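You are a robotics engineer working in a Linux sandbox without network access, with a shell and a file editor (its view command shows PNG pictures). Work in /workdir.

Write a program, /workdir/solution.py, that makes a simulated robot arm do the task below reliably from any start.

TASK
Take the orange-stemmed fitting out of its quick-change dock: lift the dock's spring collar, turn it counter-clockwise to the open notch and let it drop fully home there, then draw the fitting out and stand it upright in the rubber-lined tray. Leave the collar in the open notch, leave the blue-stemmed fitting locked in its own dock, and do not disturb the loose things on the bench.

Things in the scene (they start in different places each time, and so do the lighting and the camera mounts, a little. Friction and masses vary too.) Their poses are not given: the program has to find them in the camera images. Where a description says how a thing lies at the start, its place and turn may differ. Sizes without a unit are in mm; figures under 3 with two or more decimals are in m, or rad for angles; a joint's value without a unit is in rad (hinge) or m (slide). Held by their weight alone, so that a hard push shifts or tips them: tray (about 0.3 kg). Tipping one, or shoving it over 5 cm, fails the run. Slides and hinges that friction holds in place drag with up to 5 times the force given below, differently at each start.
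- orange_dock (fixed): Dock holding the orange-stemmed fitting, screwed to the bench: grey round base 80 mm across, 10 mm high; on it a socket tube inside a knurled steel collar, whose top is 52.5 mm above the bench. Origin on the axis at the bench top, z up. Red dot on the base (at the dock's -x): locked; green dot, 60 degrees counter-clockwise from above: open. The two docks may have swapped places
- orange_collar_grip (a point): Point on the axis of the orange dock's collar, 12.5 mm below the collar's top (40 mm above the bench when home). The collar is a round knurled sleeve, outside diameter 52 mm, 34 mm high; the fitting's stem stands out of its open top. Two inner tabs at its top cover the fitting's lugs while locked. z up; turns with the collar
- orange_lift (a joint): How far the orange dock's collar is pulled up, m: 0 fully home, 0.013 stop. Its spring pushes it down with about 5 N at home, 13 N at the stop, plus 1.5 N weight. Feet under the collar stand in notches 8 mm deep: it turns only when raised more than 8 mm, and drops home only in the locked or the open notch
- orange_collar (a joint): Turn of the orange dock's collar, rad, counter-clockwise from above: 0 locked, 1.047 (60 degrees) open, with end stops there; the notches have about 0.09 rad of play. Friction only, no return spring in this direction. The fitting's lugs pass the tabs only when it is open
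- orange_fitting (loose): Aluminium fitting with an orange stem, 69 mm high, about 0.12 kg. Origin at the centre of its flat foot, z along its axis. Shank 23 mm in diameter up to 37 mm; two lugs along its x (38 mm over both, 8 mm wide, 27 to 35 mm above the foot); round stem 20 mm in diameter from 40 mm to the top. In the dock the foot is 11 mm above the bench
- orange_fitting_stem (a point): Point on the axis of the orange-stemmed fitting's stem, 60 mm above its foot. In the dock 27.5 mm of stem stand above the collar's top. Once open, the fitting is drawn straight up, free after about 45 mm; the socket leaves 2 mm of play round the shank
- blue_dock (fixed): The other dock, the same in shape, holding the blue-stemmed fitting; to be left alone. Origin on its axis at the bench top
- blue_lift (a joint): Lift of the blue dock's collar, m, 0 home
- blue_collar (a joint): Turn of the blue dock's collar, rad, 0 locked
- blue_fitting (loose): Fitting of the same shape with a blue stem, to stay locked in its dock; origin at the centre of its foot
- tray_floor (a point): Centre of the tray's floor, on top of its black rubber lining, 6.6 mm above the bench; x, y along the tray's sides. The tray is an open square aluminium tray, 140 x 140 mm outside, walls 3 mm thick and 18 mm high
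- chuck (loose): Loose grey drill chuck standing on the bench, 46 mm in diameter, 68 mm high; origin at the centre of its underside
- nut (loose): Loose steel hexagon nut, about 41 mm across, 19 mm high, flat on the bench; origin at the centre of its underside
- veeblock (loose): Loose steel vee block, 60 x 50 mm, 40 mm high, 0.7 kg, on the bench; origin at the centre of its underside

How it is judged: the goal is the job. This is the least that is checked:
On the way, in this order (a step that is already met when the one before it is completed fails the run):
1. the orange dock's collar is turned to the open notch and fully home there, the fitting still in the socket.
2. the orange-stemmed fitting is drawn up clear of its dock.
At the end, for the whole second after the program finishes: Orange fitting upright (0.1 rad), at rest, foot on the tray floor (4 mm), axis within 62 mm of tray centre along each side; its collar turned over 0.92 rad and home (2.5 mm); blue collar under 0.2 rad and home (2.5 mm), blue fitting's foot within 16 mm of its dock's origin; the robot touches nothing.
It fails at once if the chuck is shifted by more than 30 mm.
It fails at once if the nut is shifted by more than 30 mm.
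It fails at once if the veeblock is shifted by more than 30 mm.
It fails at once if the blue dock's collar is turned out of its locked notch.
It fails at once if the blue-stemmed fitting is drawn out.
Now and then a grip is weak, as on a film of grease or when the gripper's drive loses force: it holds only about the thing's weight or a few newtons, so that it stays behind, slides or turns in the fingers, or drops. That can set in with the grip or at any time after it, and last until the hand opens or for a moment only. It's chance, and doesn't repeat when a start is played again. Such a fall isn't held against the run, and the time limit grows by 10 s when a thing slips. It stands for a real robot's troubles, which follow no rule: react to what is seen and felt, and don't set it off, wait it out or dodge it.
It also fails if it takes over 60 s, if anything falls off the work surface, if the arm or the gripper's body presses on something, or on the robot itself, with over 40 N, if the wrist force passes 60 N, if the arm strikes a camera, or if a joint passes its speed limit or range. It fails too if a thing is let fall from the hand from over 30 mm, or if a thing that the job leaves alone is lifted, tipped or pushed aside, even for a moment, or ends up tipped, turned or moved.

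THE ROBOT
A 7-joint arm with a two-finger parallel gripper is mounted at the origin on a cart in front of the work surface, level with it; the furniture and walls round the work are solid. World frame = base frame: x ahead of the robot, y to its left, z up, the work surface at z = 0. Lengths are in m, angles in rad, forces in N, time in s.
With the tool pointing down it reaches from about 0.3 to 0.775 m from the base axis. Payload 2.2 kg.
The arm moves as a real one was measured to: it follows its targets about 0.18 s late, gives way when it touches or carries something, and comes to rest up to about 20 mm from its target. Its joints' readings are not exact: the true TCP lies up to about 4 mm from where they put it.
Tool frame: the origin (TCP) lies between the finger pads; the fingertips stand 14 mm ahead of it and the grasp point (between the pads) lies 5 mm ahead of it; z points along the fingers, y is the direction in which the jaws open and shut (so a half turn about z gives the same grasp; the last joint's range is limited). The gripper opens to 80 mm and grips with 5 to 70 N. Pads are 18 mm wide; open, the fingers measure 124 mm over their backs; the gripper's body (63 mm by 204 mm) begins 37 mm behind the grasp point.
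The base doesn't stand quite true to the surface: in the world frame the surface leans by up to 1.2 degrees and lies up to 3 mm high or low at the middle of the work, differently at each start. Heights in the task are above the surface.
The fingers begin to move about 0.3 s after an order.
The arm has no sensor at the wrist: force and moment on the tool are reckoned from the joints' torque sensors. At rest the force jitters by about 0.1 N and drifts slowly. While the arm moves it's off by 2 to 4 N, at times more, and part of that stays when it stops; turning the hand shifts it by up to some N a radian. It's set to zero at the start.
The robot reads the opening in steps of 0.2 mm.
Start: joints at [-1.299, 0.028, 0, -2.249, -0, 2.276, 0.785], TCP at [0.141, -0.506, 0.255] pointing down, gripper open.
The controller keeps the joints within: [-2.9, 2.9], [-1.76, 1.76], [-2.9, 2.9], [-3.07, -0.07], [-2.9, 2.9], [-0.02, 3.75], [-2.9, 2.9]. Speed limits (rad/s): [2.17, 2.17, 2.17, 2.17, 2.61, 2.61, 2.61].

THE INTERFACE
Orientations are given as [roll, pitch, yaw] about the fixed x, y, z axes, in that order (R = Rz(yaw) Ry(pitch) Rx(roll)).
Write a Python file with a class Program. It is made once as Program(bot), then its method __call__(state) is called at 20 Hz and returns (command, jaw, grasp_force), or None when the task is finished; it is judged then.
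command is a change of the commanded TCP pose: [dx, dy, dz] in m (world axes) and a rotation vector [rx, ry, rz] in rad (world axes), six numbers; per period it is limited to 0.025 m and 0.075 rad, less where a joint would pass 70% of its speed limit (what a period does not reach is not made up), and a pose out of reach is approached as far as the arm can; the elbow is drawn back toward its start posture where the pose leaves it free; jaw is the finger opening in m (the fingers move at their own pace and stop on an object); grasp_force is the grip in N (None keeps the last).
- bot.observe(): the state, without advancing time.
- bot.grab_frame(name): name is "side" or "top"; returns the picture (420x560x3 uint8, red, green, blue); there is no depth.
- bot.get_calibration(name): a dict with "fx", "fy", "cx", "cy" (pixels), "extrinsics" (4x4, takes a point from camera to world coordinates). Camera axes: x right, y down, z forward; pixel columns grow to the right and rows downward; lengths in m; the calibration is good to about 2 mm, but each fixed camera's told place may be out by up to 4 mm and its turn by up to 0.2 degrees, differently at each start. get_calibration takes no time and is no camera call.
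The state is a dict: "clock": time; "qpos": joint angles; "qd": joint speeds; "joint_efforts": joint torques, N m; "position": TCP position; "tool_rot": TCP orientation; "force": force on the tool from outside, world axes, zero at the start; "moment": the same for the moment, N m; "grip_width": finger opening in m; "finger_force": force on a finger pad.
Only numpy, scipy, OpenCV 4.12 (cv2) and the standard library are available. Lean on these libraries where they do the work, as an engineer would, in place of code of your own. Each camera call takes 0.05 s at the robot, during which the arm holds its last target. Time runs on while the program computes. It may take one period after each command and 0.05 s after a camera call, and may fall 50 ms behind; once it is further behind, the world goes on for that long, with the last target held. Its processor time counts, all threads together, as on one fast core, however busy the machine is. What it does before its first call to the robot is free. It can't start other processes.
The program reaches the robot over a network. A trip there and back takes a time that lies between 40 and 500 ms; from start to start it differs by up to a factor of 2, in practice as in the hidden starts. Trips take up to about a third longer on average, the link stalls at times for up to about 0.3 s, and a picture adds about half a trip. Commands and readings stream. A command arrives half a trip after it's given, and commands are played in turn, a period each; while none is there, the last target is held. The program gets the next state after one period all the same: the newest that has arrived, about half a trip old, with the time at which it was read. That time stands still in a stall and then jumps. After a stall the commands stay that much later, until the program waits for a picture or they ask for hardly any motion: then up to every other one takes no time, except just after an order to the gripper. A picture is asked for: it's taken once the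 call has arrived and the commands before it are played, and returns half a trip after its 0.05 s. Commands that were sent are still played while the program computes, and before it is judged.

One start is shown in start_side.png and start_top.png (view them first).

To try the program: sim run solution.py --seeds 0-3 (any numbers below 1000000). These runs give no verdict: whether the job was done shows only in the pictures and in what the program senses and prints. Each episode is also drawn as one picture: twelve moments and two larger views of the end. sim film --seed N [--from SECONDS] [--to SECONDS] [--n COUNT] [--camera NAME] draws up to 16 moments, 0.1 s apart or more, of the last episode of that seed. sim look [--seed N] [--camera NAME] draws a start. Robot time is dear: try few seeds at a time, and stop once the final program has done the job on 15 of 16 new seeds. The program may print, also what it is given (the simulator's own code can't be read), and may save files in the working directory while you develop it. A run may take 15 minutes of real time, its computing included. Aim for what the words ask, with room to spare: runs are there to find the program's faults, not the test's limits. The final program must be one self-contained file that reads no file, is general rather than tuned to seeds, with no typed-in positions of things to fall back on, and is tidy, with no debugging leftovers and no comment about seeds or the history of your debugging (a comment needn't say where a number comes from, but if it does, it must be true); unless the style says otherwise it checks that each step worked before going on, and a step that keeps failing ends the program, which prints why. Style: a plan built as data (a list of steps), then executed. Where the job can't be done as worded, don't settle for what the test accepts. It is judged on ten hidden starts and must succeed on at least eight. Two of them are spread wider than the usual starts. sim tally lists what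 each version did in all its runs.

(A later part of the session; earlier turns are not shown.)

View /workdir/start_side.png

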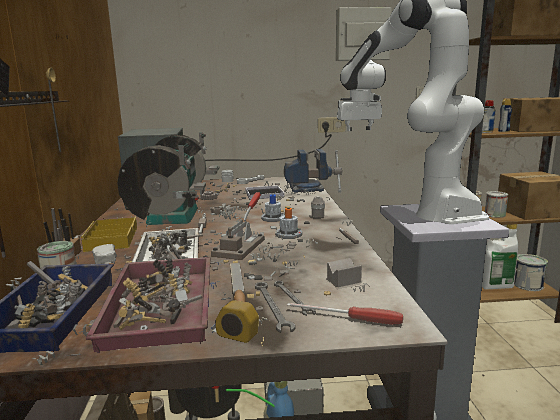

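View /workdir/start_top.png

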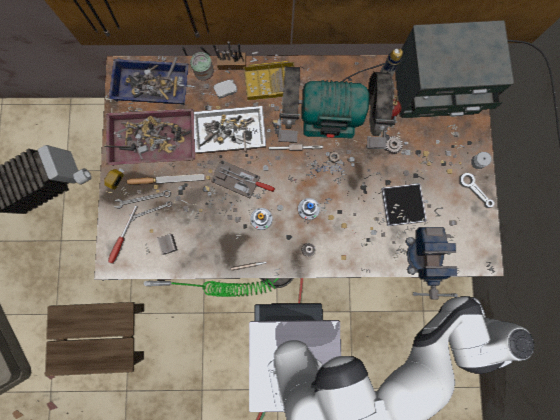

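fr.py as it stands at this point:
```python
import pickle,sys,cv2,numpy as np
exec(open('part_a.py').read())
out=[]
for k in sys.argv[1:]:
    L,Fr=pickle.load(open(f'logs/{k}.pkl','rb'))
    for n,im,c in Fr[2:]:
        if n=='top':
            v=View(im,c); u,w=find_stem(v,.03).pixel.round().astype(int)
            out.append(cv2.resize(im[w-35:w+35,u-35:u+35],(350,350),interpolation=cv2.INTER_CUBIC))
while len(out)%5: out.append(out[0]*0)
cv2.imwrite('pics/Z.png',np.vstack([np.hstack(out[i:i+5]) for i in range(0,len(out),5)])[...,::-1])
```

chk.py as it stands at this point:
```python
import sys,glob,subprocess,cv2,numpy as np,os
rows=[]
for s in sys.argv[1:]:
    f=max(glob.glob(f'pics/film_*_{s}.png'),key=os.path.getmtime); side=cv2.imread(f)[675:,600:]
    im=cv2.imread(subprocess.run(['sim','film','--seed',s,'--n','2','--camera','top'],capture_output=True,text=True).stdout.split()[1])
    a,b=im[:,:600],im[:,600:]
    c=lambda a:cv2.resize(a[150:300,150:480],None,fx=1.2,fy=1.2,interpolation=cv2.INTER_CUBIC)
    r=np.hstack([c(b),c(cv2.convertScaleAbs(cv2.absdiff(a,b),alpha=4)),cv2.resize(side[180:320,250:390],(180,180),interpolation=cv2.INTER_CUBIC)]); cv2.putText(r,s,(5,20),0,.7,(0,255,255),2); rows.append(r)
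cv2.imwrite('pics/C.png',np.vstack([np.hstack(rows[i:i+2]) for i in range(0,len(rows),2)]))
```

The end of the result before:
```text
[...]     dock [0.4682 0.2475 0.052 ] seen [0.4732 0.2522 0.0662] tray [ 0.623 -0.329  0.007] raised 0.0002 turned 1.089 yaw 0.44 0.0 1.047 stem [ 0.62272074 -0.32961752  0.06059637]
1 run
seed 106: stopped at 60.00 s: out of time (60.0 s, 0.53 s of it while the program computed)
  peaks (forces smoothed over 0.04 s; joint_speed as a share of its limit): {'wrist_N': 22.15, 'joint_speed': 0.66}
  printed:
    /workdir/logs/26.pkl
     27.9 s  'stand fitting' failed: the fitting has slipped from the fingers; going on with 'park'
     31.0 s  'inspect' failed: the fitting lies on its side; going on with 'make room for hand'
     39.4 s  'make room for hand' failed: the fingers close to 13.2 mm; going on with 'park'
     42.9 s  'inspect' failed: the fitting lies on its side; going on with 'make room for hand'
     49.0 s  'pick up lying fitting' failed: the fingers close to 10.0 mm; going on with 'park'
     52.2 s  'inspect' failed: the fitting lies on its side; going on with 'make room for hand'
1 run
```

```bash
cd /workdir; python3 fr.py 26; python3 - <<'E'
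import pickle,numpy as np
exec(open('/workdir/solution.py').read())
np.set_printoptions(precision=3,suppress=True,linewidth=200)
L,Fr=pickle.load(open(f'/workdir/logs/26.pkl','rb'))
V=[View(*f[1:]) for f in Fr]
for t,s in zip(V[2::2],V[3::2]):
    st=find_stem(t,.04); print(t.at_height(st.pixel,.012),match_in_side(t,st,s,-.01,.13)[1],find_shank(t,V[0],t.at_height(st.pixel,.012)))
print(find_tray(V[0]),find_dock(V[0],V[1]))
for l in L[::8]:
    if 35.5<l['clock']<39.6 or 46<l['clock']<49.2: print(round(l['clock'],1),l['position'],l['goal'],l['tool_rot'],l['force'].round(1),round(l['grip_width'],4),round(l['finger_force'],1))
E
```

View /workdir/pics/Z.png

```text
[ 0.481 -0.358  0.012] [ 0.478 -0.353  0.035] (np.float64(4.136430327226561), np.float32(39.808342))
[ 0.502 -0.371  0.012] [ 0.504 -0.372  0.01 ] (np.float64(5.759586531581287), np.float32(28.130447))
[ 0.504 -0.37   0.012] [ 0.508 -0.371  0.01 ] (np.float64(4.60766922526503), np.float32(33.269894))
[ 0.555 -0.276  0.007] [ 0.665 -0.035  0.053]
35.6 [ 0.504 -0.316  0.073] [ 0.503 -0.317  0.069] [ 3.135 -0.009  0.981] [-3.8 -5.7  1.7] 0.0499 0.0
36.0 [ 0.503 -0.317  0.07 ] [ 0.503 -0.317  0.057] [ 3.137 -0.003  0.989] [-3.6 -5.7  2.3] 0.0499 0.0
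36.4 [ 0.502 -0.317  0.058] [ 0.503 -0.317  0.045] [3.141 0.    0.996] [-3.3 -5.4  1.8] 0.0499 0.0
36.8 [ 0.502 -0.317  0.046] [ 0.503 -0.317  0.036] [3.142 0.003 1.   ] [-1.7 -6.2  3.3] 0.0499 0.0
37.2 [ 0.503 -0.317  0.037] [ 0.503 -0.317  0.024] [3.141 0.005 1.001] [-2.7 -5.5  3. ] 0.0499 0.0
37.6 [ 0.503 -0.317  0.025] [ 0.503 -0.317  0.012] [-3.142  0.007  1.002] [-3.7 -6.8  2.3] 0.0499 0.0
38.0 [ 0.504 -0.317  0.015] [ 0.503 -0.317  0.   ] [3.14  0.006 1.001] [-4.9 -6.   5.4] 0.0499 2.1
38.4 [ 0.504 -0.318  0.015] [ 0.503 -0.317  0.015] [3.134 0.005 0.996] [-7.  -4.6 11.5] 0.0499 5.2
38.8 [ 0.506 -0.318  0.015] [ 0.503 -0.317  0.015] [3.13  0.003 0.994] [-6.7 -5.1  2.3] 0.0452 1.7
39.2 [ 0.505 -0.319  0.015] [ 0.503 -0.317  0.015] [3.13  0.004 0.993] [-4.9 -5.6  3.2] 0.0136 6.2
46.4 [ 0.507 -0.372  0.052] [ 0.509 -0.373  0.056] [ 3.13   0.432 -0.501] [-2.4 -2.8  2.7] 0.044 0.0
46.8 [ 0.507 -0.372  0.052] [ 0.509 -0.373  0.045] [ 3.133  0.431 -0.507] [-2.2 -2.3  3.1] 0.044 0.0
47.2 [ 0.507 -0.371  0.043] [ 0.509 -0.373  0.033] [ 3.136  0.433 -0.514] [-2.4 -1.1  3.2] 0.044 0.0
47.6 [ 0.508 -0.372  0.03 ] [ 0.509 -0.373  0.021] [ 3.138  0.435 -0.521] [-2.8 -1.5  4.1] 0.044 0.0
48.0 [ 0.509 -0.373  0.024] [ 0.509 -0.373  0.024] [ 3.139  0.433 -0.525] [-5.1 -0.9 11. ] 0.044 2.8
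48.4 [ 0.51  -0.374  0.025] [ 0.509 -0.373  0.024] [ 3.139  0.431 -0.526] [-4.3 -1.   4.8] 0.0434 0.6
48.8 [ 0.512 -0.377  0.027] [ 0.509 -0.373  0.024] [ 3.139  0.423 -0.531] [-3.6 -1.5  4.5] 0.0107 0.8
```

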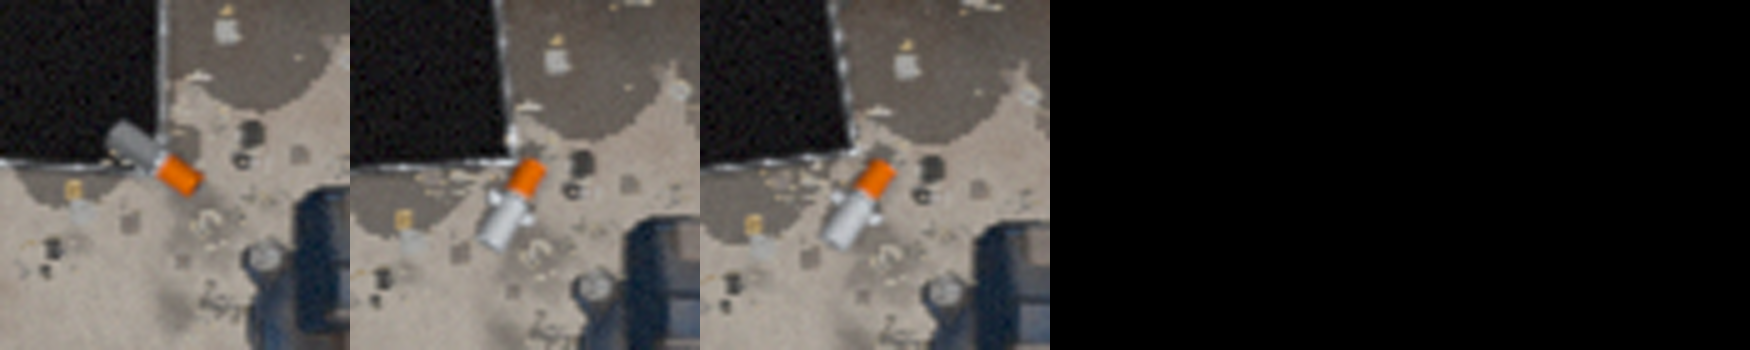

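```bash
cd /workdir; sed -n '1,/^# -* the job/p' solution.py; python3 - <<'E'
import re,ast
s=open('/workdir/solution.py').read(); t=ast.parse(s)
names={n.name for n in ast.walk(t) if isinstance(n,ast.FunctionDef)}|{n.id for n in ast.walk(t) if isinstance(n,ast.Name) and n.id.isupper()}
print('unused',[n for n in names if len(re.findall(r'\b'+n+r'\b',s))<2])
exec(s); N={x.name for x in PLAN}|{DONE}
print('bad targets',[x for x in re.findall(r'(?:resume=|return |else )"([a-z ]+)"',s)+[y for p in PLAN for y in (p.on_failure,p.then) if y] if x not in N])
E
```

```bash
cd /workdir; sim run solution.py --seeds 2000-2003 | grep -v drawn; sim run solution.py --seeds 2004-2007 | grep -v drawn; python3 chk.py $(seq 2000 2007)
```

View /workdir/pics/C.png

```text
"""Unlock the orange dock, draw its fitting and stand the fitting in the tray.

The cameras give the places of things to a few millimetres; the dock's exact height and
axis are then found by touch. The job is the list PLAN at the end of the file: each step
checks its own result and names the step to go back to when it fails.
Lengths are in m, angles in rad, forces in N, times in s.
"""
from collections import Counter, deque, namedtuple

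import cv2
import numpy as np
from scipy.spatial.transform import Rotation

cv2.setNumThreads(1)

PERIOD = 0.05
UP = np.array([0.0, 0.0, 1.0])

# Dock, fitting and tray (heights above the bench or above the fitting's foot).
COLLAR_TOP = 0.0525
COLLAR_DIAMETER = 0.052
COLLAR_TURN = 1.047
NOTCH_DEPTH = 0.008
COLLAR_STROKE = 0.013
FOOT_IN_DOCK = 0.011
FITTING_HEIGHT = 0.069
SHANK_DIAMETER = 0.023
STEM_DIAMETER = 0.020
STEM_LENGTH = 0.029
STEM_MIDDLE = FITTING_HEIGHT - STEM_LENGTH / 2
STEM_EXPOSED = FOOT_IN_DOCK + FITTING_HEIGHT - COLLAR_TOP
TRAY_SIDE = 0.140
TRAY_RIM = 0.018
TRAY_FLOOR = 0.0066

# Bare metal parts of the bench's machines, placed by their painted parts: the length of the clamp's
# lever from the middle of its handle, and the grinder's front (tool rests) from the back of its motor.
CLAMP_LEVER = 0.19
GRINDER_FRONT = np.array([(-0.220, 0.205), (-0.222, 0.130), (-0.195, 0.050),
                          (-0.205, -0.040), (-0.250, -0.095), (-0.255, -0.175)])

# Gripper and arm.
FINGERTIP = 0.014
GRASP_POINT = 0.005
BODY_HALF = np.array([0.0315, 0.102])
JAW_OPEN = 0.080
REACH = (0.28, 0.80)


class StepFailed(Exception):
    """A step's check failed; `resume` overrides the step that the plan goes back to."""

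    def __init__(self, why, resume=None):
        super().__init__(why)
        self.resume = resume


def require(condition, why, resume=None):
    if not condition:
        raise StepFailed(why, resume)


def heading(angle):
    return np.array([np.cos(angle), np.sin(angle), 0.0])


def azimuth(point):
    return np.arctan2(point[1], point[0])


def wrap(angle):
    return (angle + np.pi) % (2 * np.pi) - np.pi


# ---------------------------------------------------------------------------- vision

Blob = namedtuple("Blob", "pixel area pixels vividness")
# Glare adds white to a colour, so paints are told by hue and chroma, not by saturation.
Paint = namedtuple("Paint", "hue hue_tolerance chroma")
ORANGE = Paint(17, 10, 80)
RED = Paint(179, 7, 55)
BLUE = Paint(110, 15, 60)
TEAL = Paint(88, 14, 18)


class View:
    """One picture with its camera's calibration."""

    def __init__(self, image, calibration):
        self.image = image
        self.hue = cv2.cvtColor(image, cv2.COLOR_RGB2HSV)[..., 0].astype(int)
        self.chroma = np.ptp(image, axis=2).astype(int)
        self.K = np.array([[calibration["fx"], 0, calibration["cx"]],
                           [0, calibration["fy"], calibration["cy"]], [0, 0, 1.0]])
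        pose = np.asarray(calibration["extrinsics"], float)
        self.R, self.origin = pose[:3, :3], pose[:3, 3]

    def project(self, points):
        image_points = (np.asarray(points) - self.origin) @ self.R @ self.K.T
        return image_points[..., :2] / image_points[..., 2:]

    def ray(self, pixels):
        pixels = np.asarray(pixels, float)
        ones = np.ones(pixels.shape[:-1] + (1,))
        rays = np.concatenate([pixels, ones], -1) @ np.linalg.inv(self.K).T @ self.R.T
        return rays / np.linalg.norm(rays, axis=-1, keepdims=True)

    def at_height(self, pixels, z):
        rays = self.ray(pixels)
        return self.origin + rays * (z - self.origin[2]) / rays[..., 2:]

    def pixel_size(self, point):
        return (point - self.origin) @ self.R[:, 2] / self.K[0, 0]

    def sample(self, image, points):
        """Values of `image` at a two-dimensional grid of world points."""
        return cv2.remap(image, self.project(points).astype(np.float32), None,
                         cv2.INTER_LINEAR, borderMode=cv2.BORDER_REPLICATE)

    def log_grey(self):
        return np.log(cv2.cvtColor(self.image, cv2.COLOR_RGB2GRAY).astype(np.float32) + 15)

    def painted(self, paint):
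        hue_error = np.abs((self.hue - paint.hue + 90) % 180 - 90)
        return (hue_error <= paint.hue_tolerance) & (self.chroma >= paint.chroma)

    def dark_blue(self):
        """Mask of what is dark and much bluer than the picture as a whole."""
        colour = cv2.blur(self.image, (3, 3)) / self.image.mean(axis=(0, 1))
        return (colour[..., 2] - colour[..., 0] > 0.16) & (colour.mean(axis=2) < 0.9)

    def blobs(self, mask):
        """Connected patches of a mask, with their holes filled."""
        outlines, _ = cv2.findContours(mask.astype(np.uint8), cv2.RETR_EXTERNAL, cv2.CHAIN_APPROX_SIMPLE)
        found = []
        for outline in outlines:
            x, y, w, h = cv2.boundingRect(outline)
            if w * h >= 12:
                patch = cv2.drawContours(np.zeros((h, w), np.uint8), [outline], 0, 1, -1, offset=(-x, -y))
                pixels = np.argwhere(patch)[:, ::-1] + (x, y)
                vividness = np.percentile(self.chroma[pixels[:, 1], pixels[:, 0]], 75)
                found.append(Blob(pixels.mean(0), len(pixels), pixels, vividness))
        return found


def within_reach(points):
    radius = np.hypot(points[..., 0], points[..., 1])
    return (radius > REACH[0]) & (radius < REACH[1]) & (points[..., 0] > 0.2)


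def grid(centre, angle, along, across):
    """World points on a level grid about `centre`, indexed [along, across]."""
    return (centre + along[:, None, None] * heading(angle)
            + across[None, :, None] * heading(angle + np.pi / 2))


def find_stem(top, z):
    """The most vivid orange patch of a stem's size within reach."""
    def plausible(blob):
        point = top.at_height(blob.pixel, z)
        size = np.sqrt(blob.area) * top.pixel_size(point) / STEM_DIAMETER
        return within_reach(point) and 0.7 < size < 1.7 and blob.vividness > 1.3 * ORANGE.chroma

    blobs = list(filter(plausible, top.blobs(top.painted(ORANGE))))
    require(blobs, "no orange stem in the top view")
    return max(blobs, key=lambda blob: blob.vividness)


def triangulate(sightings, z=None):
    """Least-squares meeting point of (view, pixel) rays and, if given, the plane at height z."""
    rows = [np.eye(3) - np.outer(view.ray(pixel), view.ray(pixel)) for view, pixel in sightings]
    targets = [row @ view.origin for row, (view, _) in zip(rows, sightings)]
    if z is not None:
        rows.append(UP[None])
        targets.append([z])
    return np.linalg.lstsq(np.vstack(rows), np.concatenate(targets), rcond=None)[0]


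def match_in_side(top, stem, side, lowest, highest):
    """The stem's patch in the side view and the point that both views give, or (None, None)."""
    matches = []
    for blob in side.blobs(side.painted(ORANGE)):
        point = triangulate([(top, stem.pixel), (side, blob.pixel)])
        miss = np.linalg.norm(side.project(point) - blob.pixel) * side.pixel_size(point)
        if miss < 0.010 and lowest < point[2] < highest and blob.vividness > 1.2 * ORANGE.chroma:
            matches.append((blob, point))
    return max(matches, key=lambda match: match[0].area, default=(None, None))


def find_dock(top, side):
    """Centre of the orange dock's collar top, from the stem that stands out of it."""
    z = COLLAR_TOP + STEM_EXPOSED / 2
    stem = find_stem(top, z)
    sightings = [(top, stem.pixel)]
    blob, point = match_in_side(top, stem, side, z - 0.02, z + 0.02)
    if blob is not None and blob.area * side.pixel_size(point) ** 2 > 0.8 * STEM_DIAMETER * STEM_EXPOSED:
        sightings.append((side, blob.pixel))    # only when the stem is not partly hidden
    return triangulate(sightings, z) - UP * STEM_EXPOSED / 2


def find_shank(top, before, stem_point):
    """Direction from a lying fitting's foot to its stem, and how clearly the shank shows.

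    The shank is what has changed beside the stem since the picture `before`.
    """
    change = top.image.astype(np.float32) - before.image
    brighter = np.maximum(change.max(axis=2), 0)
    evidence = np.minimum(brighter + 0.3 * np.abs(change).mean(axis=2), 60)
    along = np.linspace(-STEM_MIDDLE, -0.020, 12)
    across = np.linspace(-0.010, 0.010, 7)
    angles = np.radians(np.arange(0, 360, 3))
    scores = np.array([top.sample(evidence, grid(stem_point, angle, along, across)).mean() for angle in angles])
    return angles[np.argmax(scores)], scores.max() - np.median(scores)


def find_tray(top):
    """Centre of the tray's floor: an evenly dark square with a bright rim on all four sides."""
    cell = 0.003
    log_grey = top.log_grey()
    steps = np.arange(-0.75, 0.75, cell)
    middle = np.array([np.mean(REACH), 0.0, TRAY_RIM])
    inner = int(0.86 * TRAY_SIDE / cell) | 1
    to_rim = round((TRAY_SIDE - 0.002) / 2 / cell)
    best, centre = 0.0, None
    for angle in np.radians(np.arange(0, 90, 6)):
        points = grid(middle, angle, steps, steps)
        plan = top.sample(log_grey, points)
        floor = cv2.blur(plan, (inner, inner))
        spread = np.sqrt(np.maximum(cv2.blur(plan * plan, (inner, inner)) - floor * floor, 0))
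        rims = [np.roll(strip, shift, axis)
                for axis, strip in enumerate((cv2.blur(plan, (inner, 1)), cv2.blur(plan, (1, inner))))
                for shift in (to_rim, -to_rim)]
        score = (np.min(rims, axis=0) - floor - 0.5 * spread) * within_reach(points)
        index = np.unravel_index(np.argmax(score), score.shape)
        if score[index] > best:
            best, centre = score[index], points[index]
    require(best > 0.15, "no tray in the top view")
    return np.array([centre[0], centre[1], TRAY_FLOOR])


def patch_points(top, mask, z, min_size):
    """World points, taken to be at height z, of the larger patches of a mask."""
    points = [np.empty((0, 3))]
    for blob in top.blobs(mask):
        patch = top.at_height(blob.pixels, z)
        if np.sqrt(blob.area) * top.pixel_size(patch[0]) > min_size:
            points.append(patch[::2])
    return np.vstack(points)


def find_clamp(top, z):
    """Points of the toggle clamp's red handle and of the lever that runs on from it, away from the robot."""
    patches = [top.at_height(blob.pixels, z) for blob in top.blobs(top.painted(RED))]
    ahead = [patch for patch in patches if within_reach(patch[0]) and abs(azimuth(patch[0])) < 0.6]
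    handle = max(ahead, key=len, default=[])
    if len(handle) < 30:
        return np.empty((0, 3))
    middle = handle.mean(axis=0)
    axis = np.linalg.svd(handle - middle, full_matrices=False)[2][0]
    return np.vstack([handle, np.linspace(middle, middle + np.sign(axis[0]) * CLAMP_LEVER * axis, 30)])


def find_grinder(top, z):
    """Points along the front of the bench grinder."""
    motor = patch_points(top, top.painted(TEAL), z, 0.10)
    if len(motor) == 0:
        return motor
    back = np.percentile(motor[:, 0], 99), np.percentile(motor[:, 1], [1, 99]).mean()
    front = np.linspace(GRINDER_FRONT[:-1], GRINDER_FRONT[1:], 12).reshape(-1, 2) + back
    return np.c_[front, np.full(len(front), z)]


def find_obstacles(top, dock):
    """Points of the things as high as the hand's body (clamp, grinder, vice), and of the blue stem."""
    z = 0.11
    blue_stem = patch_points(top, top.painted(BLUE), 0.07, 0.012)
    blue_stem = blue_stem[within_reach(blue_stem)]
    vice = patch_points(top, top.dark_blue(), z, 0.05)
    docks = np.vstack([dock, blue_stem])    # in shade a dock looks dark blue too
    from_docks = np.linalg.norm(vice[:, None, :2] - docks[None, :, :2], axis=2).min(axis=1)
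    return np.vstack([find_clamp(top, z), find_grinder(top, z), vice[from_docks > 0.07]]), blue_stem


def clutter(top, centre, yaws):
    """For each hand yaw, the edge contrast that the top view shows behind the open fingers."""
    log_grey = cv2.GaussianBlur(top.log_grey(), (0, 0), 1.0)
    edges = cv2.Sobel(log_grey, cv2.CV_32F, 1, 0) ** 2 + cv2.Sobel(log_grey, cv2.CV_32F, 0, 1) ** 2
    behind = np.linspace(0.060, 0.090, 10)
    across = np.linspace(-0.015, 0.015, 10)
    return np.array([top.sample(edges, grid(centre, yaw, across, np.r_[-behind, behind])).mean()
                     for yaw in yaws])


# ---------------------------------------------------------------------------- motion

def tool_rotation(attitude):
    """The tool's orientation for a (yaw, pitch) pair; at zero pitch it points down."""
    return Rotation.from_euler("xyz", [np.pi, attitude[1], attitude[0]])


def limited(vector, length):
    return vector * min(1.0, length / max(np.linalg.norm(vector), 1e-9))


def turn_rate(upright_rate, pitch):
    """A leaning hand must yaw more slowly, as the whole arm has to move for it."""
    return upright_rate / (1 + 1.2 * min(abs(pitch), 0.5))


def line(start, end, share):
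    return start + share * (end - start)


def arc(start, end, share):
    """A point on a path that swings round the robot's base."""
    radius, angle, z = line(*(np.array([np.hypot(*p[:2]), azimuth(p), p[2]]) for p in (start, end)), share)
    return radius * heading(angle) + z * UP


class Arm:
    """Holds the wanted TCP pose and trims the command so that the soft arm gets there.

    The motions are generators that yield once per control period.
    """

    LAG = 6               # periods from a command to the reading that shows it
    MOMENT_ARM = 0.23     # the moment is reported about a point this far behind the TCP
    TRIM_GAINS = np.array([1.8, 1.8, 1.8, 0.8, 0.8, 1.8])    # 1/s
    # Lead of the command (outward, upward, tilt) that makes up for joint friction and sag.
    LEAD_RISING = (-0.002, 0.0095, 0.012)
    LEAD_SINKING = (0.0045, 0.0, -0.017)
    EXACT = np.ones(6)                       # axes that are trimmed: all,
    FREE = np.array([1.0, 1, 0, 1, 1, 1])    # all but the height,
    HELD = np.zeros(6)                       # or none, while the dock holds the hand

    def __init__(self, state):
        self.readings = deque([state], maxlen=8)
        self.fresh = True
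        self.goal = self.position
        self.attitude = np.array([state["tool_rot"][2], 0.0])
        self.sent, self.sent_rotation = self.position, self.rotation
        self.history = deque([(self.goal, self.rotation)] * (2 * self.LAG), maxlen=2 * self.LAG)
        self.trim = np.zeros(6)
        self.trimmed = self.FREE
        self.lead, self.wanted_lead = np.zeros(3), (0.0, 0.0, 0.0)
        self.jaw, self.grip_force = JAW_OPEN, 20.0

    @property
    def state(self):
        return self.readings[-1]

    @property
    def position(self):
        return np.array(self.state["position"], float)

    @property
    def rotation(self):
        return Rotation.from_euler("xyz", self.state["tool_rot"])

    @property
    def yaw(self):
        """The hand's yaw, counted on the same turn as the wanted one."""
        return self.attitude[0] + wrap(self.state["tool_rot"][2] - self.attitude[0])

    @property
    def width(self):
        return self.state["grip_width"]

    def mean(self, key, count=3):
        return np.mean([reading[key] for reading in list(self.readings)[-count:]], axis=0)

    def rate(self, key, count=4):
        first = self.readings[max(len(self.readings) - count, 0)]
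        return (np.asarray(self.state[key]) - first[key]) / max(self.state["clock"] - first["clock"], PERIOD)

    def twist(self):
        """Moment on the tool about the vertical through the TCP."""
        lever = self.rotation.apply(UP) * self.MOMENT_ARM
        return (self.mean("moment", 2) - np.cross(lever, self.mean("force", 2)))[2]

    def update(self, state):
        self.fresh = state["clock"] > self.state["clock"]
        if self.fresh:
            self.readings.append(state)

    def error(self, position, rotation):
        return np.r_[position - self.position, (rotation * self.rotation.inv()).as_rotvec()]

    def update_trim(self, rotation):
        """Integrate the pose error while the wanted pose moves slowly or not at all."""
        oldest, oldest_rotation = self.history[0]
        slow = np.linalg.norm(self.goal - oldest) < 0.035 and (rotation * oldest_rotation.inv()).magnitude() < 0.25
        if self.fresh and slow:
            error = np.clip(self.error(*self.history[-self.LAG]), -0.012, 0.012)
            self.trim = np.clip(self.trim + self.TRIM_GAINS * PERIOD * self.trimmed * error, -0.06, 0.06)

    def update_lead(self, rise):
        """The lead for the last vertical direction, as a pose offset; it takes over from the trim."""
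        outward, sideways = (heading(azimuth(self.goal) + angle) for angle in (0, np.pi / 2))
        axes = np.array([np.r_[outward, 0, 0, 0], np.r_[UP, 0, 0, 0], np.r_[0, 0, 0, sideways]])
        if abs(rise) > 1e-5:
            wanted = self.LEAD_RISING if rise > 0 else self.LEAD_SINKING
            if wanted != self.wanted_lead:
                self.trim -= 0.8 * (axes @ self.trim) @ axes
            self.wanted_lead = wanted
            self.trim[2] *= 0.8
        self.lead += 0.3 * (self.wanted_lead - self.lead)
        return self.lead @ axes

    def command(self):
        """This period's order: the wanted pose, plus the lead and the trim."""
        rotation = tool_rotation(self.attitude)
        last, last_rotation = self.history[-1]
        self.history.append((self.goal, rotation))
        lead = self.update_lead(self.goal[2] - last[2])
        self.update_trim(rotation)
        offset = lead + self.trim
        shift = self.goal + offset[:3] - self.sent
        turn = (Rotation.from_rotvec(offset[3:]) * rotation * self.sent_rotation.inv()).as_rotvec()
        # Jumps are spread over several periods: the robot drops what it cannot do in one.
        shift = limited(shift, min(0.024, 0.007 + np.linalg.norm(self.goal - last)))
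        turn = limited(turn, min(0.072, 0.03 + (rotation * last_rotation.inv()).magnitude()))
        self.sent = self.sent + shift
        self.sent_rotation = Rotation.from_rotvec(turn) * self.sent_rotation
        return np.r_[shift, turn], self.jaw, self.grip_force

    def tick(self, watch=None):
        """One period, and more for as long as the link stalls; then the check `watch`."""
        yield
        while not self.fresh:
            yield
        if watch:
            watch()

    def wait(self, seconds, watch=None):
        for _ in range(round(seconds / PERIOD)):
            yield from self.tick(watch)

    def wait_until(self, condition, seconds, watch=None):
        for _ in range(round(seconds / PERIOD)):
            if condition():
                return True
            yield from self.tick(watch)
        return condition()

    def move(self, position=None, yaw=None, pitch=None, speed=0.25, path=line, watch=None):
        """Go smoothly to a pose, at no more than the given mean speed."""
        start, start_attitude = self.goal, self.attitude
        end = start if position is None else np.array(position, float)
        end_attitude = np.array([old if new is None else new for old, new in zip(start_attitude, (yaw, pitch))])
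        distance = np.linalg.norm(end - start)
        rates = turn_rate(0.85, min(start_attitude[1], end_attitude[1], key=abs)), 0.6
        turning_time = np.linalg.norm((end_attitude - start_attitude) / rates)
        duration = max(distance / speed, 2 * np.sqrt(distance), turning_time)
        count = max(int(np.ceil(duration / PERIOD)), 1)
        for u in np.arange(1, count + 1) / count:
            share = u * u * (3 - 2 * u)
            self.goal = path(start, end, share)
            self.attitude = line(start_attitude, end_attitude, share)
            yield from self.tick(watch)

    def move_to_height(self, z, **options):
        yield from self.move(np.r_[self.goal[:2], z], **options)

    def settle(self, tolerance, seconds, watch=None):
        """Wait until the trimmed axes have come to the wanted pose; the distance that is left."""
        def error():
            return self.error(self.goal, tool_rotation(self.attitude)) * self.trimmed

        def there():
            return (np.linalg.norm(error()[:3]) < tolerance and np.linalg.norm(error()[3:]) < 0.04
                    and np.linalg.norm(self.rate("position")) < 0.015)

        yield from self.wait_until(there, seconds, watch)
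        return np.linalg.norm(error()[:3])

    def rise_above(self, z, watch=None):
        """After an upward move, wait for the hand to pass z, and help it on if it falls short."""
        yield from self.wait_until(lambda: self.position[2] > z, 0.4, watch)
        self.trimmed = self.EXACT
        passed = yield from self.wait_until(lambda: self.position[2] > z, 2.0, watch)
        self.trimmed = self.FREE
        require(passed, "the hand does not rise")

    def relax(self):
        """Give up pressing, pulling or twisting: want the height and yaw that the hand has."""
        self.goal = np.r_[self.goal[:2], self.position[2]]
        self.attitude = np.array([self.yaw, self.attitude[1]])
        self.history.extend([(self.goal, tool_rotation(self.attitude))] * self.history.maxlen)

    def touch_down(self, lowest, speed=0.03, watch=None):
        """Descend until something bears the hand; its height there, or None below `lowest`."""
        self.trimmed = self.FREE
        unloaded = self.mean("force")[2]
        height = None
        while height is None and self.position[2] > lowest and self.position[2] - self.goal[2] < 0.05:
            self.goal = self.goal - UP * speed * PERIOD
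            yield from self.tick(watch)
            load = self.mean("force", 2)[2] - unloaded
            stopped = abs(self.rate("position")[2]) < 0.1 * speed
            pressing = self.position[2] - self.history[-self.LAG][0][2] > 0.003
            if load > 15 or (load > 6 and stopped and pressing):
                height = self.position[2]
        self.relax()
        return height

    def open(self, width):
        self.jaw = width
        arrived = yield from self.wait_until(lambda: abs(self.width - width) < 0.003, 2.5)
        require(arrived, "the fingers do not reach their opening")

    def grip(self, diameter, force):
        """Close on a thing of known size, and once more if the grip feels weak.

        Should the thing get away, the fingers stop a little inside its size.
        """
        for _ in range(2):
            self.jaw, self.grip_force = diameter - 0.010, force
            before = self.width
            yield from self.wait_until(
                lambda: self.width < before - 0.002 and abs(self.rate("grip_width")) < 0.003, 2.0)
            require(self.holds(diameter), f"the fingers close to {self.width * 1000:.1f} mm")
            if (yield from self.wait_until(self.firm, 0.2)):
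                return
            yield from self.open(diameter + 0.016)
        raise StepFailed("the grip is weak")

    def firm(self):
        return self.mean("finger_force") > 0.7 * self.grip_force

    def holds(self, diameter):
        return abs(self.width - diameter) < 0.0045


# ---------------------------------------------------------------------------- the job
unused ['__call__']
bad targets []
```

```text
seed 2000: ran (44.02 s, 0.58 s of it while the program computed)
  peaks (forces smoothed over 0.04 s; joint_speed as a share of its limit): {'wrist_N': 15.21, 'joint_speed': 0.39}
  printed:
     42.3 s  done: the collar is home in the open notch and the fitting stands in the tray
seed 2001: ran (36.03 s, 0.56 s of it while the program computed)
  peaks (forces smoothed over 0.04 s; joint_speed as a share of its limit): {'wrist_N': 24.39, 'joint_speed': 0.42}
  printed:
     34.4 s  done: the collar is home in the open notch and the fitting stands in the tray
seed 2002: ran (38.57 s, 0.63 s of it while the program computed)
  peaks (forces smoothed over 0.04 s; joint_speed as a share of its limit): {'wrist_N': 18.56, 'joint_speed': 0.41}
  printed:
     22.2 s  'draw fitting' failed: the grip has gone weak; going on with 'lower fitting to regrip'
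     36.9 s  done: the collar is home in the open notch and the fitting stands in the tray
seed 2003: ran (34.84 s, 0.57 s of it while the program computed)
  peaks (forces smoothed over 0.04 s; joint_speed as a share of its limit): {'wrist_N': 20.2, 'joint_speed': 0.41}
  printed:
     33.2 s  done: the collar is home in the open notch and the fitting stands in the tray
4 run
seed 2004: ran (33.53 s, 0.48 s of it while the program computed)
  peaks (forces smoothed over 0.04 s; joint_speed as a share of its limit): {'wrist_N': 19.79, 'joint_speed': 0.42}
  printed:
     32.0 s  done: the collar is home in the open notch and the fitting stands in the tray
seed 2005: ran (35.46 s, 0.58 s of it while the program computed)
  peaks (forces smoothed over 0.04 s; joint_speed as a share of its limit): {'wrist_N': 19.3, 'joint_speed': 0.41}
  printed:
     33.9 s  done: the collar is home in the open notch and the fitting stands in the tray
seed 2006: ran (35.38 s, 0.43 s of it while the program computed)
  peaks (forces smoothed over 0.04 s; joint_speed as a share of its limit): {'wrist_N': 15.14, 'joint_speed': 0.4}
  printed:
     33.9 s  done: the collar is home in the open notch and the fitting stands in the tray
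seed 2007: ran (35.03 s, 0.59 s of it while the program computed)
  peaks (forces smoothed over 0.04 s; joint_speed as a share of its limit): {'wrist_N': 14.23, 'joint_speed': 0.5}
  printed:
     33.5 s  done: the collar is home in the open notch and the fitting stands in the tray
4 run
```

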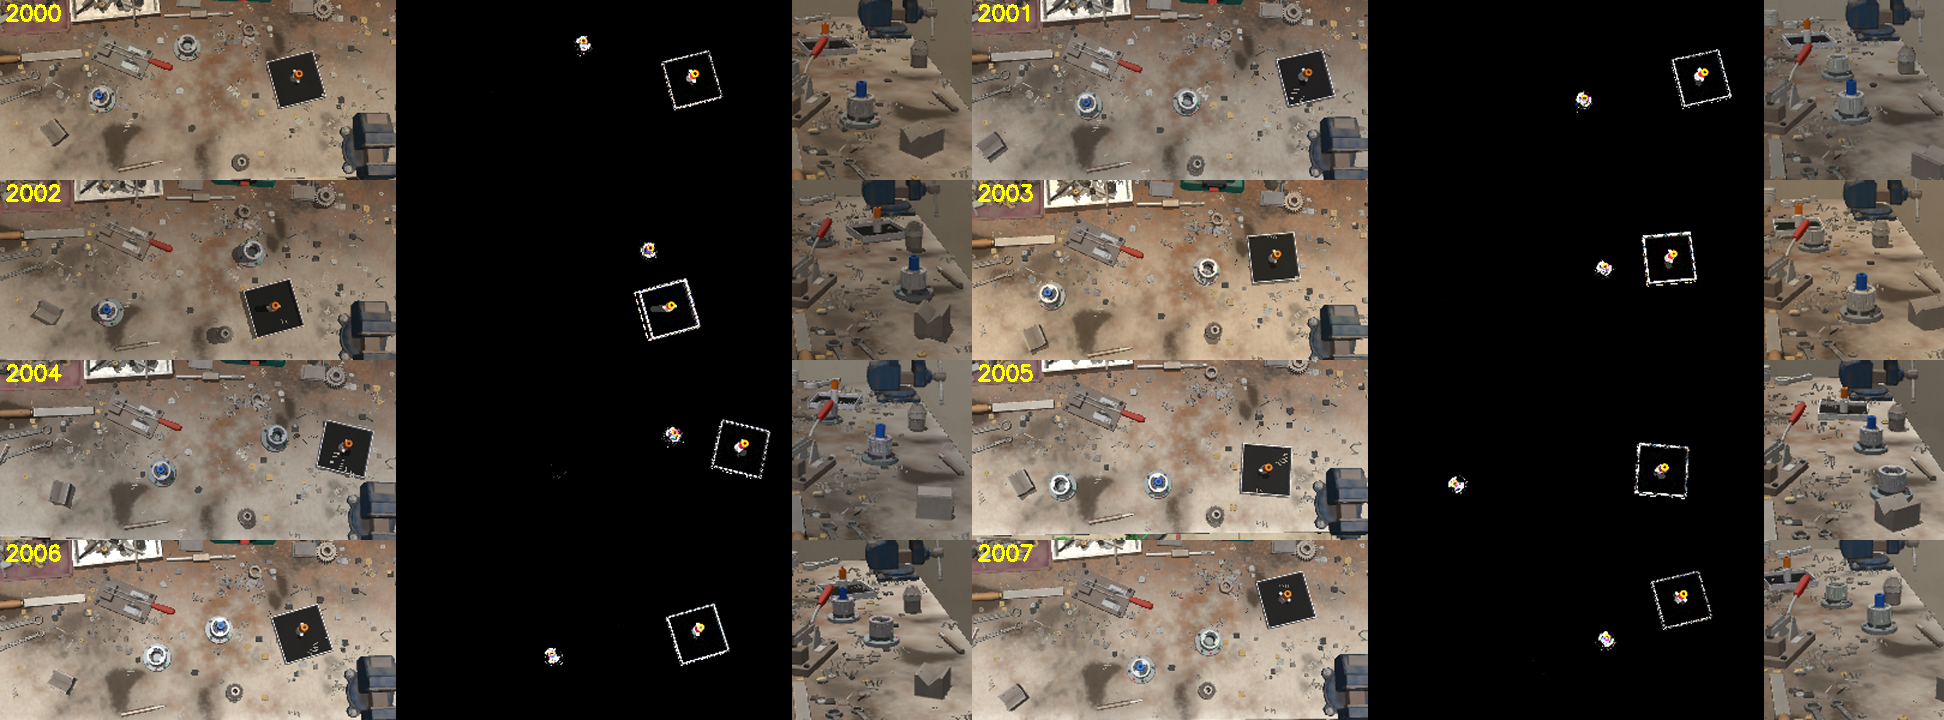

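```bash
cd /workdir; sim run solution.py --seeds 2008-2011 | grep -v drawn; sim run solution.py --seeds 2012-2015 | grep -v drawn; python3 chk.py $(seq 2008 2015); sim tally | tail -30
```

View /workdir/pics/C.png

```text
seed 2008: ran (38.58 s, 0.42 s of it while the program computed)
  peaks (forces smoothed over 0.04 s; joint_speed as a share of its limit): {'wrist_N': 19.48, 'joint_speed': 0.41}
  printed:
     37.0 s  done: the collar is home in the open notch and the fitting stands in the tray
seed 2009: ran (35.83 s, 0.49 s of it while the program computed)
  peaks (forces smoothed over 0.04 s; joint_speed as a share of its limit): {'wrist_N': 22.78, 'joint_speed': 0.41}
  printed:
     34.4 s  done: the collar is home in the open notch and the fitting stands in the tray
seed 2010: ran (38.12 s, 0.44 s of it while the program computed)
  peaks (forces smoothed over 0.04 s; joint_speed as a share of its limit): {'wrist_N': 21.25, 'joint_speed': 0.41}
  printed:
     36.5 s  done: the collar is home in the open notch and the fitting stands in the tray
seed 2011: ran (35.01 s, 0.47 s of it while the program computed)
  peaks (forces smoothed over 0.04 s; joint_speed as a share of its limit): {'wrist_N': 20.68, 'joint_speed': 0.41}
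  printed:
     33.5 s  done: the collar is home in the open notch and the fitting stands in the tray
4 run
seed 2012: ran (35.08 s, 0.68 s of it while the program computed)
  peaks (forces smoothed over 0.04 s; joint_speed as a share of its limit): {'wrist_N': 23.15, 'joint_speed': 0.41}
  printed:
     33.5 s  done: the collar is home in the open notch and the fitting stands in the tray
seed 2013: ran (33.5 s, 0.69 s of it while the program computed)
  peaks (forces smoothed over 0.04 s; joint_speed as a share of its limit): {'wrist_N': 19.74, 'joint_speed': 0.42}
  printed:
     32.0 s  done: the collar is home in the open notch and the fitting stands in the tray
seed 2014: ran (38.14 s, 0.49 s of it while the program computed)
  peaks (forces smoothed over 0.04 s; joint_speed as a share of its limit): {'wrist_N': 23.97, 'joint_speed': 0.41}
  printed:
     36.4 s  done: the collar is home in the open notch and the fitting stands in the tray
seed 2015: ran (33.72 s, 0.6 s of it while the program computed)
  peaks (forces smoothed over 0.04 s; joint_speed as a share of its limit): {'wrist_N': 22.28, 'joint_speed': 0.51}
  printed:
     32.2 s  done: the collar is home in the open notch and the fitting stands in the tray
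4 run
versions 1-12: 24 runs
version 13, dev.py: 1 runs, on seeds 103; peak wrist force 22 N, highest fall 0 mm, largest shift of a thing to be left alone 0 mm
version 14, dev.py: 1 runs, on seeds 116; peak wrist force 28 N, highest fall 0 mm, largest shift of a thing to be left alone 0 mm
version 15, dev.py: 1 runs, on seeds 103; peak wrist force 23 N, highest fall 0 mm, largest shift of a thing to be left alone 0 mm
version 16, dev.py: 1 runs, on seeds 114; peak wrist force 27 N, highest fall 0 mm, largest shift of a thing to be left alone 0 mm
version 17, dev.py: 1 runs, on seeds 114; peak wrist force 26 N, highest fall 0 mm, largest shift of a thing to be left alone 0 mm
version 18, solution.py: 16 runs, on seeds 1000-1015; peak wrist force 42 N, highest fall 0 mm, largest shift of a thing to be left alone 0 mm
version 19, grab.py: 2 runs, on seeds 1008,1010; peak wrist force 0 N, highest fall 0 mm, largest shift of a thing to be left alone 0 mm
version 20, dev.py: 2 runs, on seeds 1008,1010; peak wrist force 21 N, highest fall 0 mm, largest shift of a thing to be left alone 0 mm
version 21, dev.py: 1 runs, on seeds 1010; peak wrist force 19 N, highest fall 0 mm, largest shift of a thing to be left alone 0 mm
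version 22, dev.py: 1 runs, on seeds 102; peak wrist force 21 N, highest fall 0 mm, largest shift of a thing to be left alone 0 mm
version 23, dev.py: 1 runs, on seeds 106; peak wrist force 22 N, highest fall 77 mm, largest shift of a thing to be left alone 0 mm
version 24, solution.py as it stands: 16 runs, on seeds 2000-2015; peak wrist force 24 N, highest fall 0 mm, largest shift of a thing to be left alone 0 mm
```

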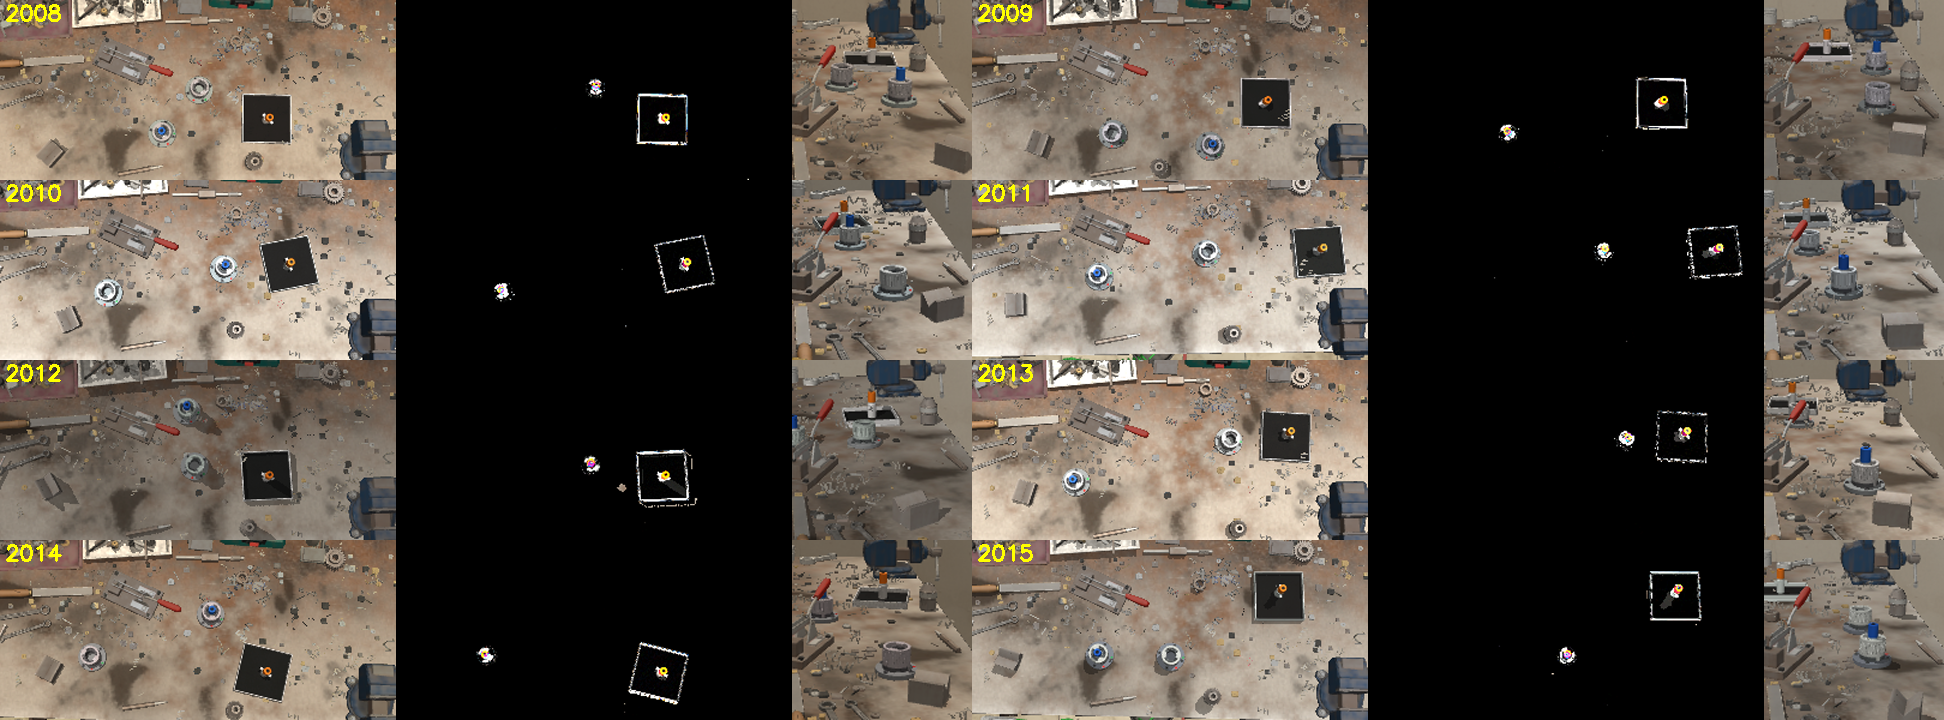

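```bash
cd /workdir && cat part_a.py part_b.py | cmp - solution.py && python3 -c "import ast;ast.parse(open('solution.py').read());print('ok')"; sim tally | tail -15
```

```text
ok
versions 1-12: 24 runs
version 13, dev.py: 1 runs, on seeds 103; peak wrist force 22 N, highest fall 0 mm, largest shift of a thing to be left alone 0 mm
version 14, dev.py: 1 runs, on seeds 116; peak wrist force 28 N, highest fall 0 mm, largest shift of a thing to be left alone 0 mm
version 15, dev.py: 1 runs, on seeds 103; peak wrist force 23 N, highest fall 0 mm, largest shift of a thing to be left alone 0 mm
version 16, dev.py: 1 runs, on seeds 114; peak wrist force 27 N, highest fall 0 mm, largest shift of a thing to be left alone 0 mm
version 17, dev.py: 1 runs, on seeds 114; peak wrist force 26 N, highest fall 0 mm, largest shift of a thing to be left alone 0 mm
version 18, solution.py: 16 runs, on seeds 1000-1015; peak wrist force 42 N, highest fall 0 mm, largest shift of a thing to be left alone 0 mm
version 19, grab.py: 2 runs, on seeds 1008,1010; peak wrist force 0 N, highest fall 0 mm, largest shift of a thing to be left alone 0 mm
version 20, dev.py: 2 runs, on seeds 1008,1010; peak wrist force 21 N, highest fall 0 mm, largest shift of a thing to be left alone 0 mm
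version 21, dev.py: 1 runs, on seeds 1010; peak wrist force 19 N, highest fall 0 mm, largest shift of a thing to be left alone 0 mm
version 22, dev.py: 1 runs, on seeds 102; peak wrist force 21 N, highest fall 0 mm, largest shift of a thing to be left alone 0 mm
version 23, dev.py: 1 runs, on seeds 106; peak wrist force 22 N, highest fall 77 mm, largest shift of a thing to be left alone 0 mm
version 24, solution.py as it stands: 16 runs, on seeds 2000-2015; peak wrist force 24 N, highest fall 0 mm, largest shift of a thing to be left alone 0 mm
```

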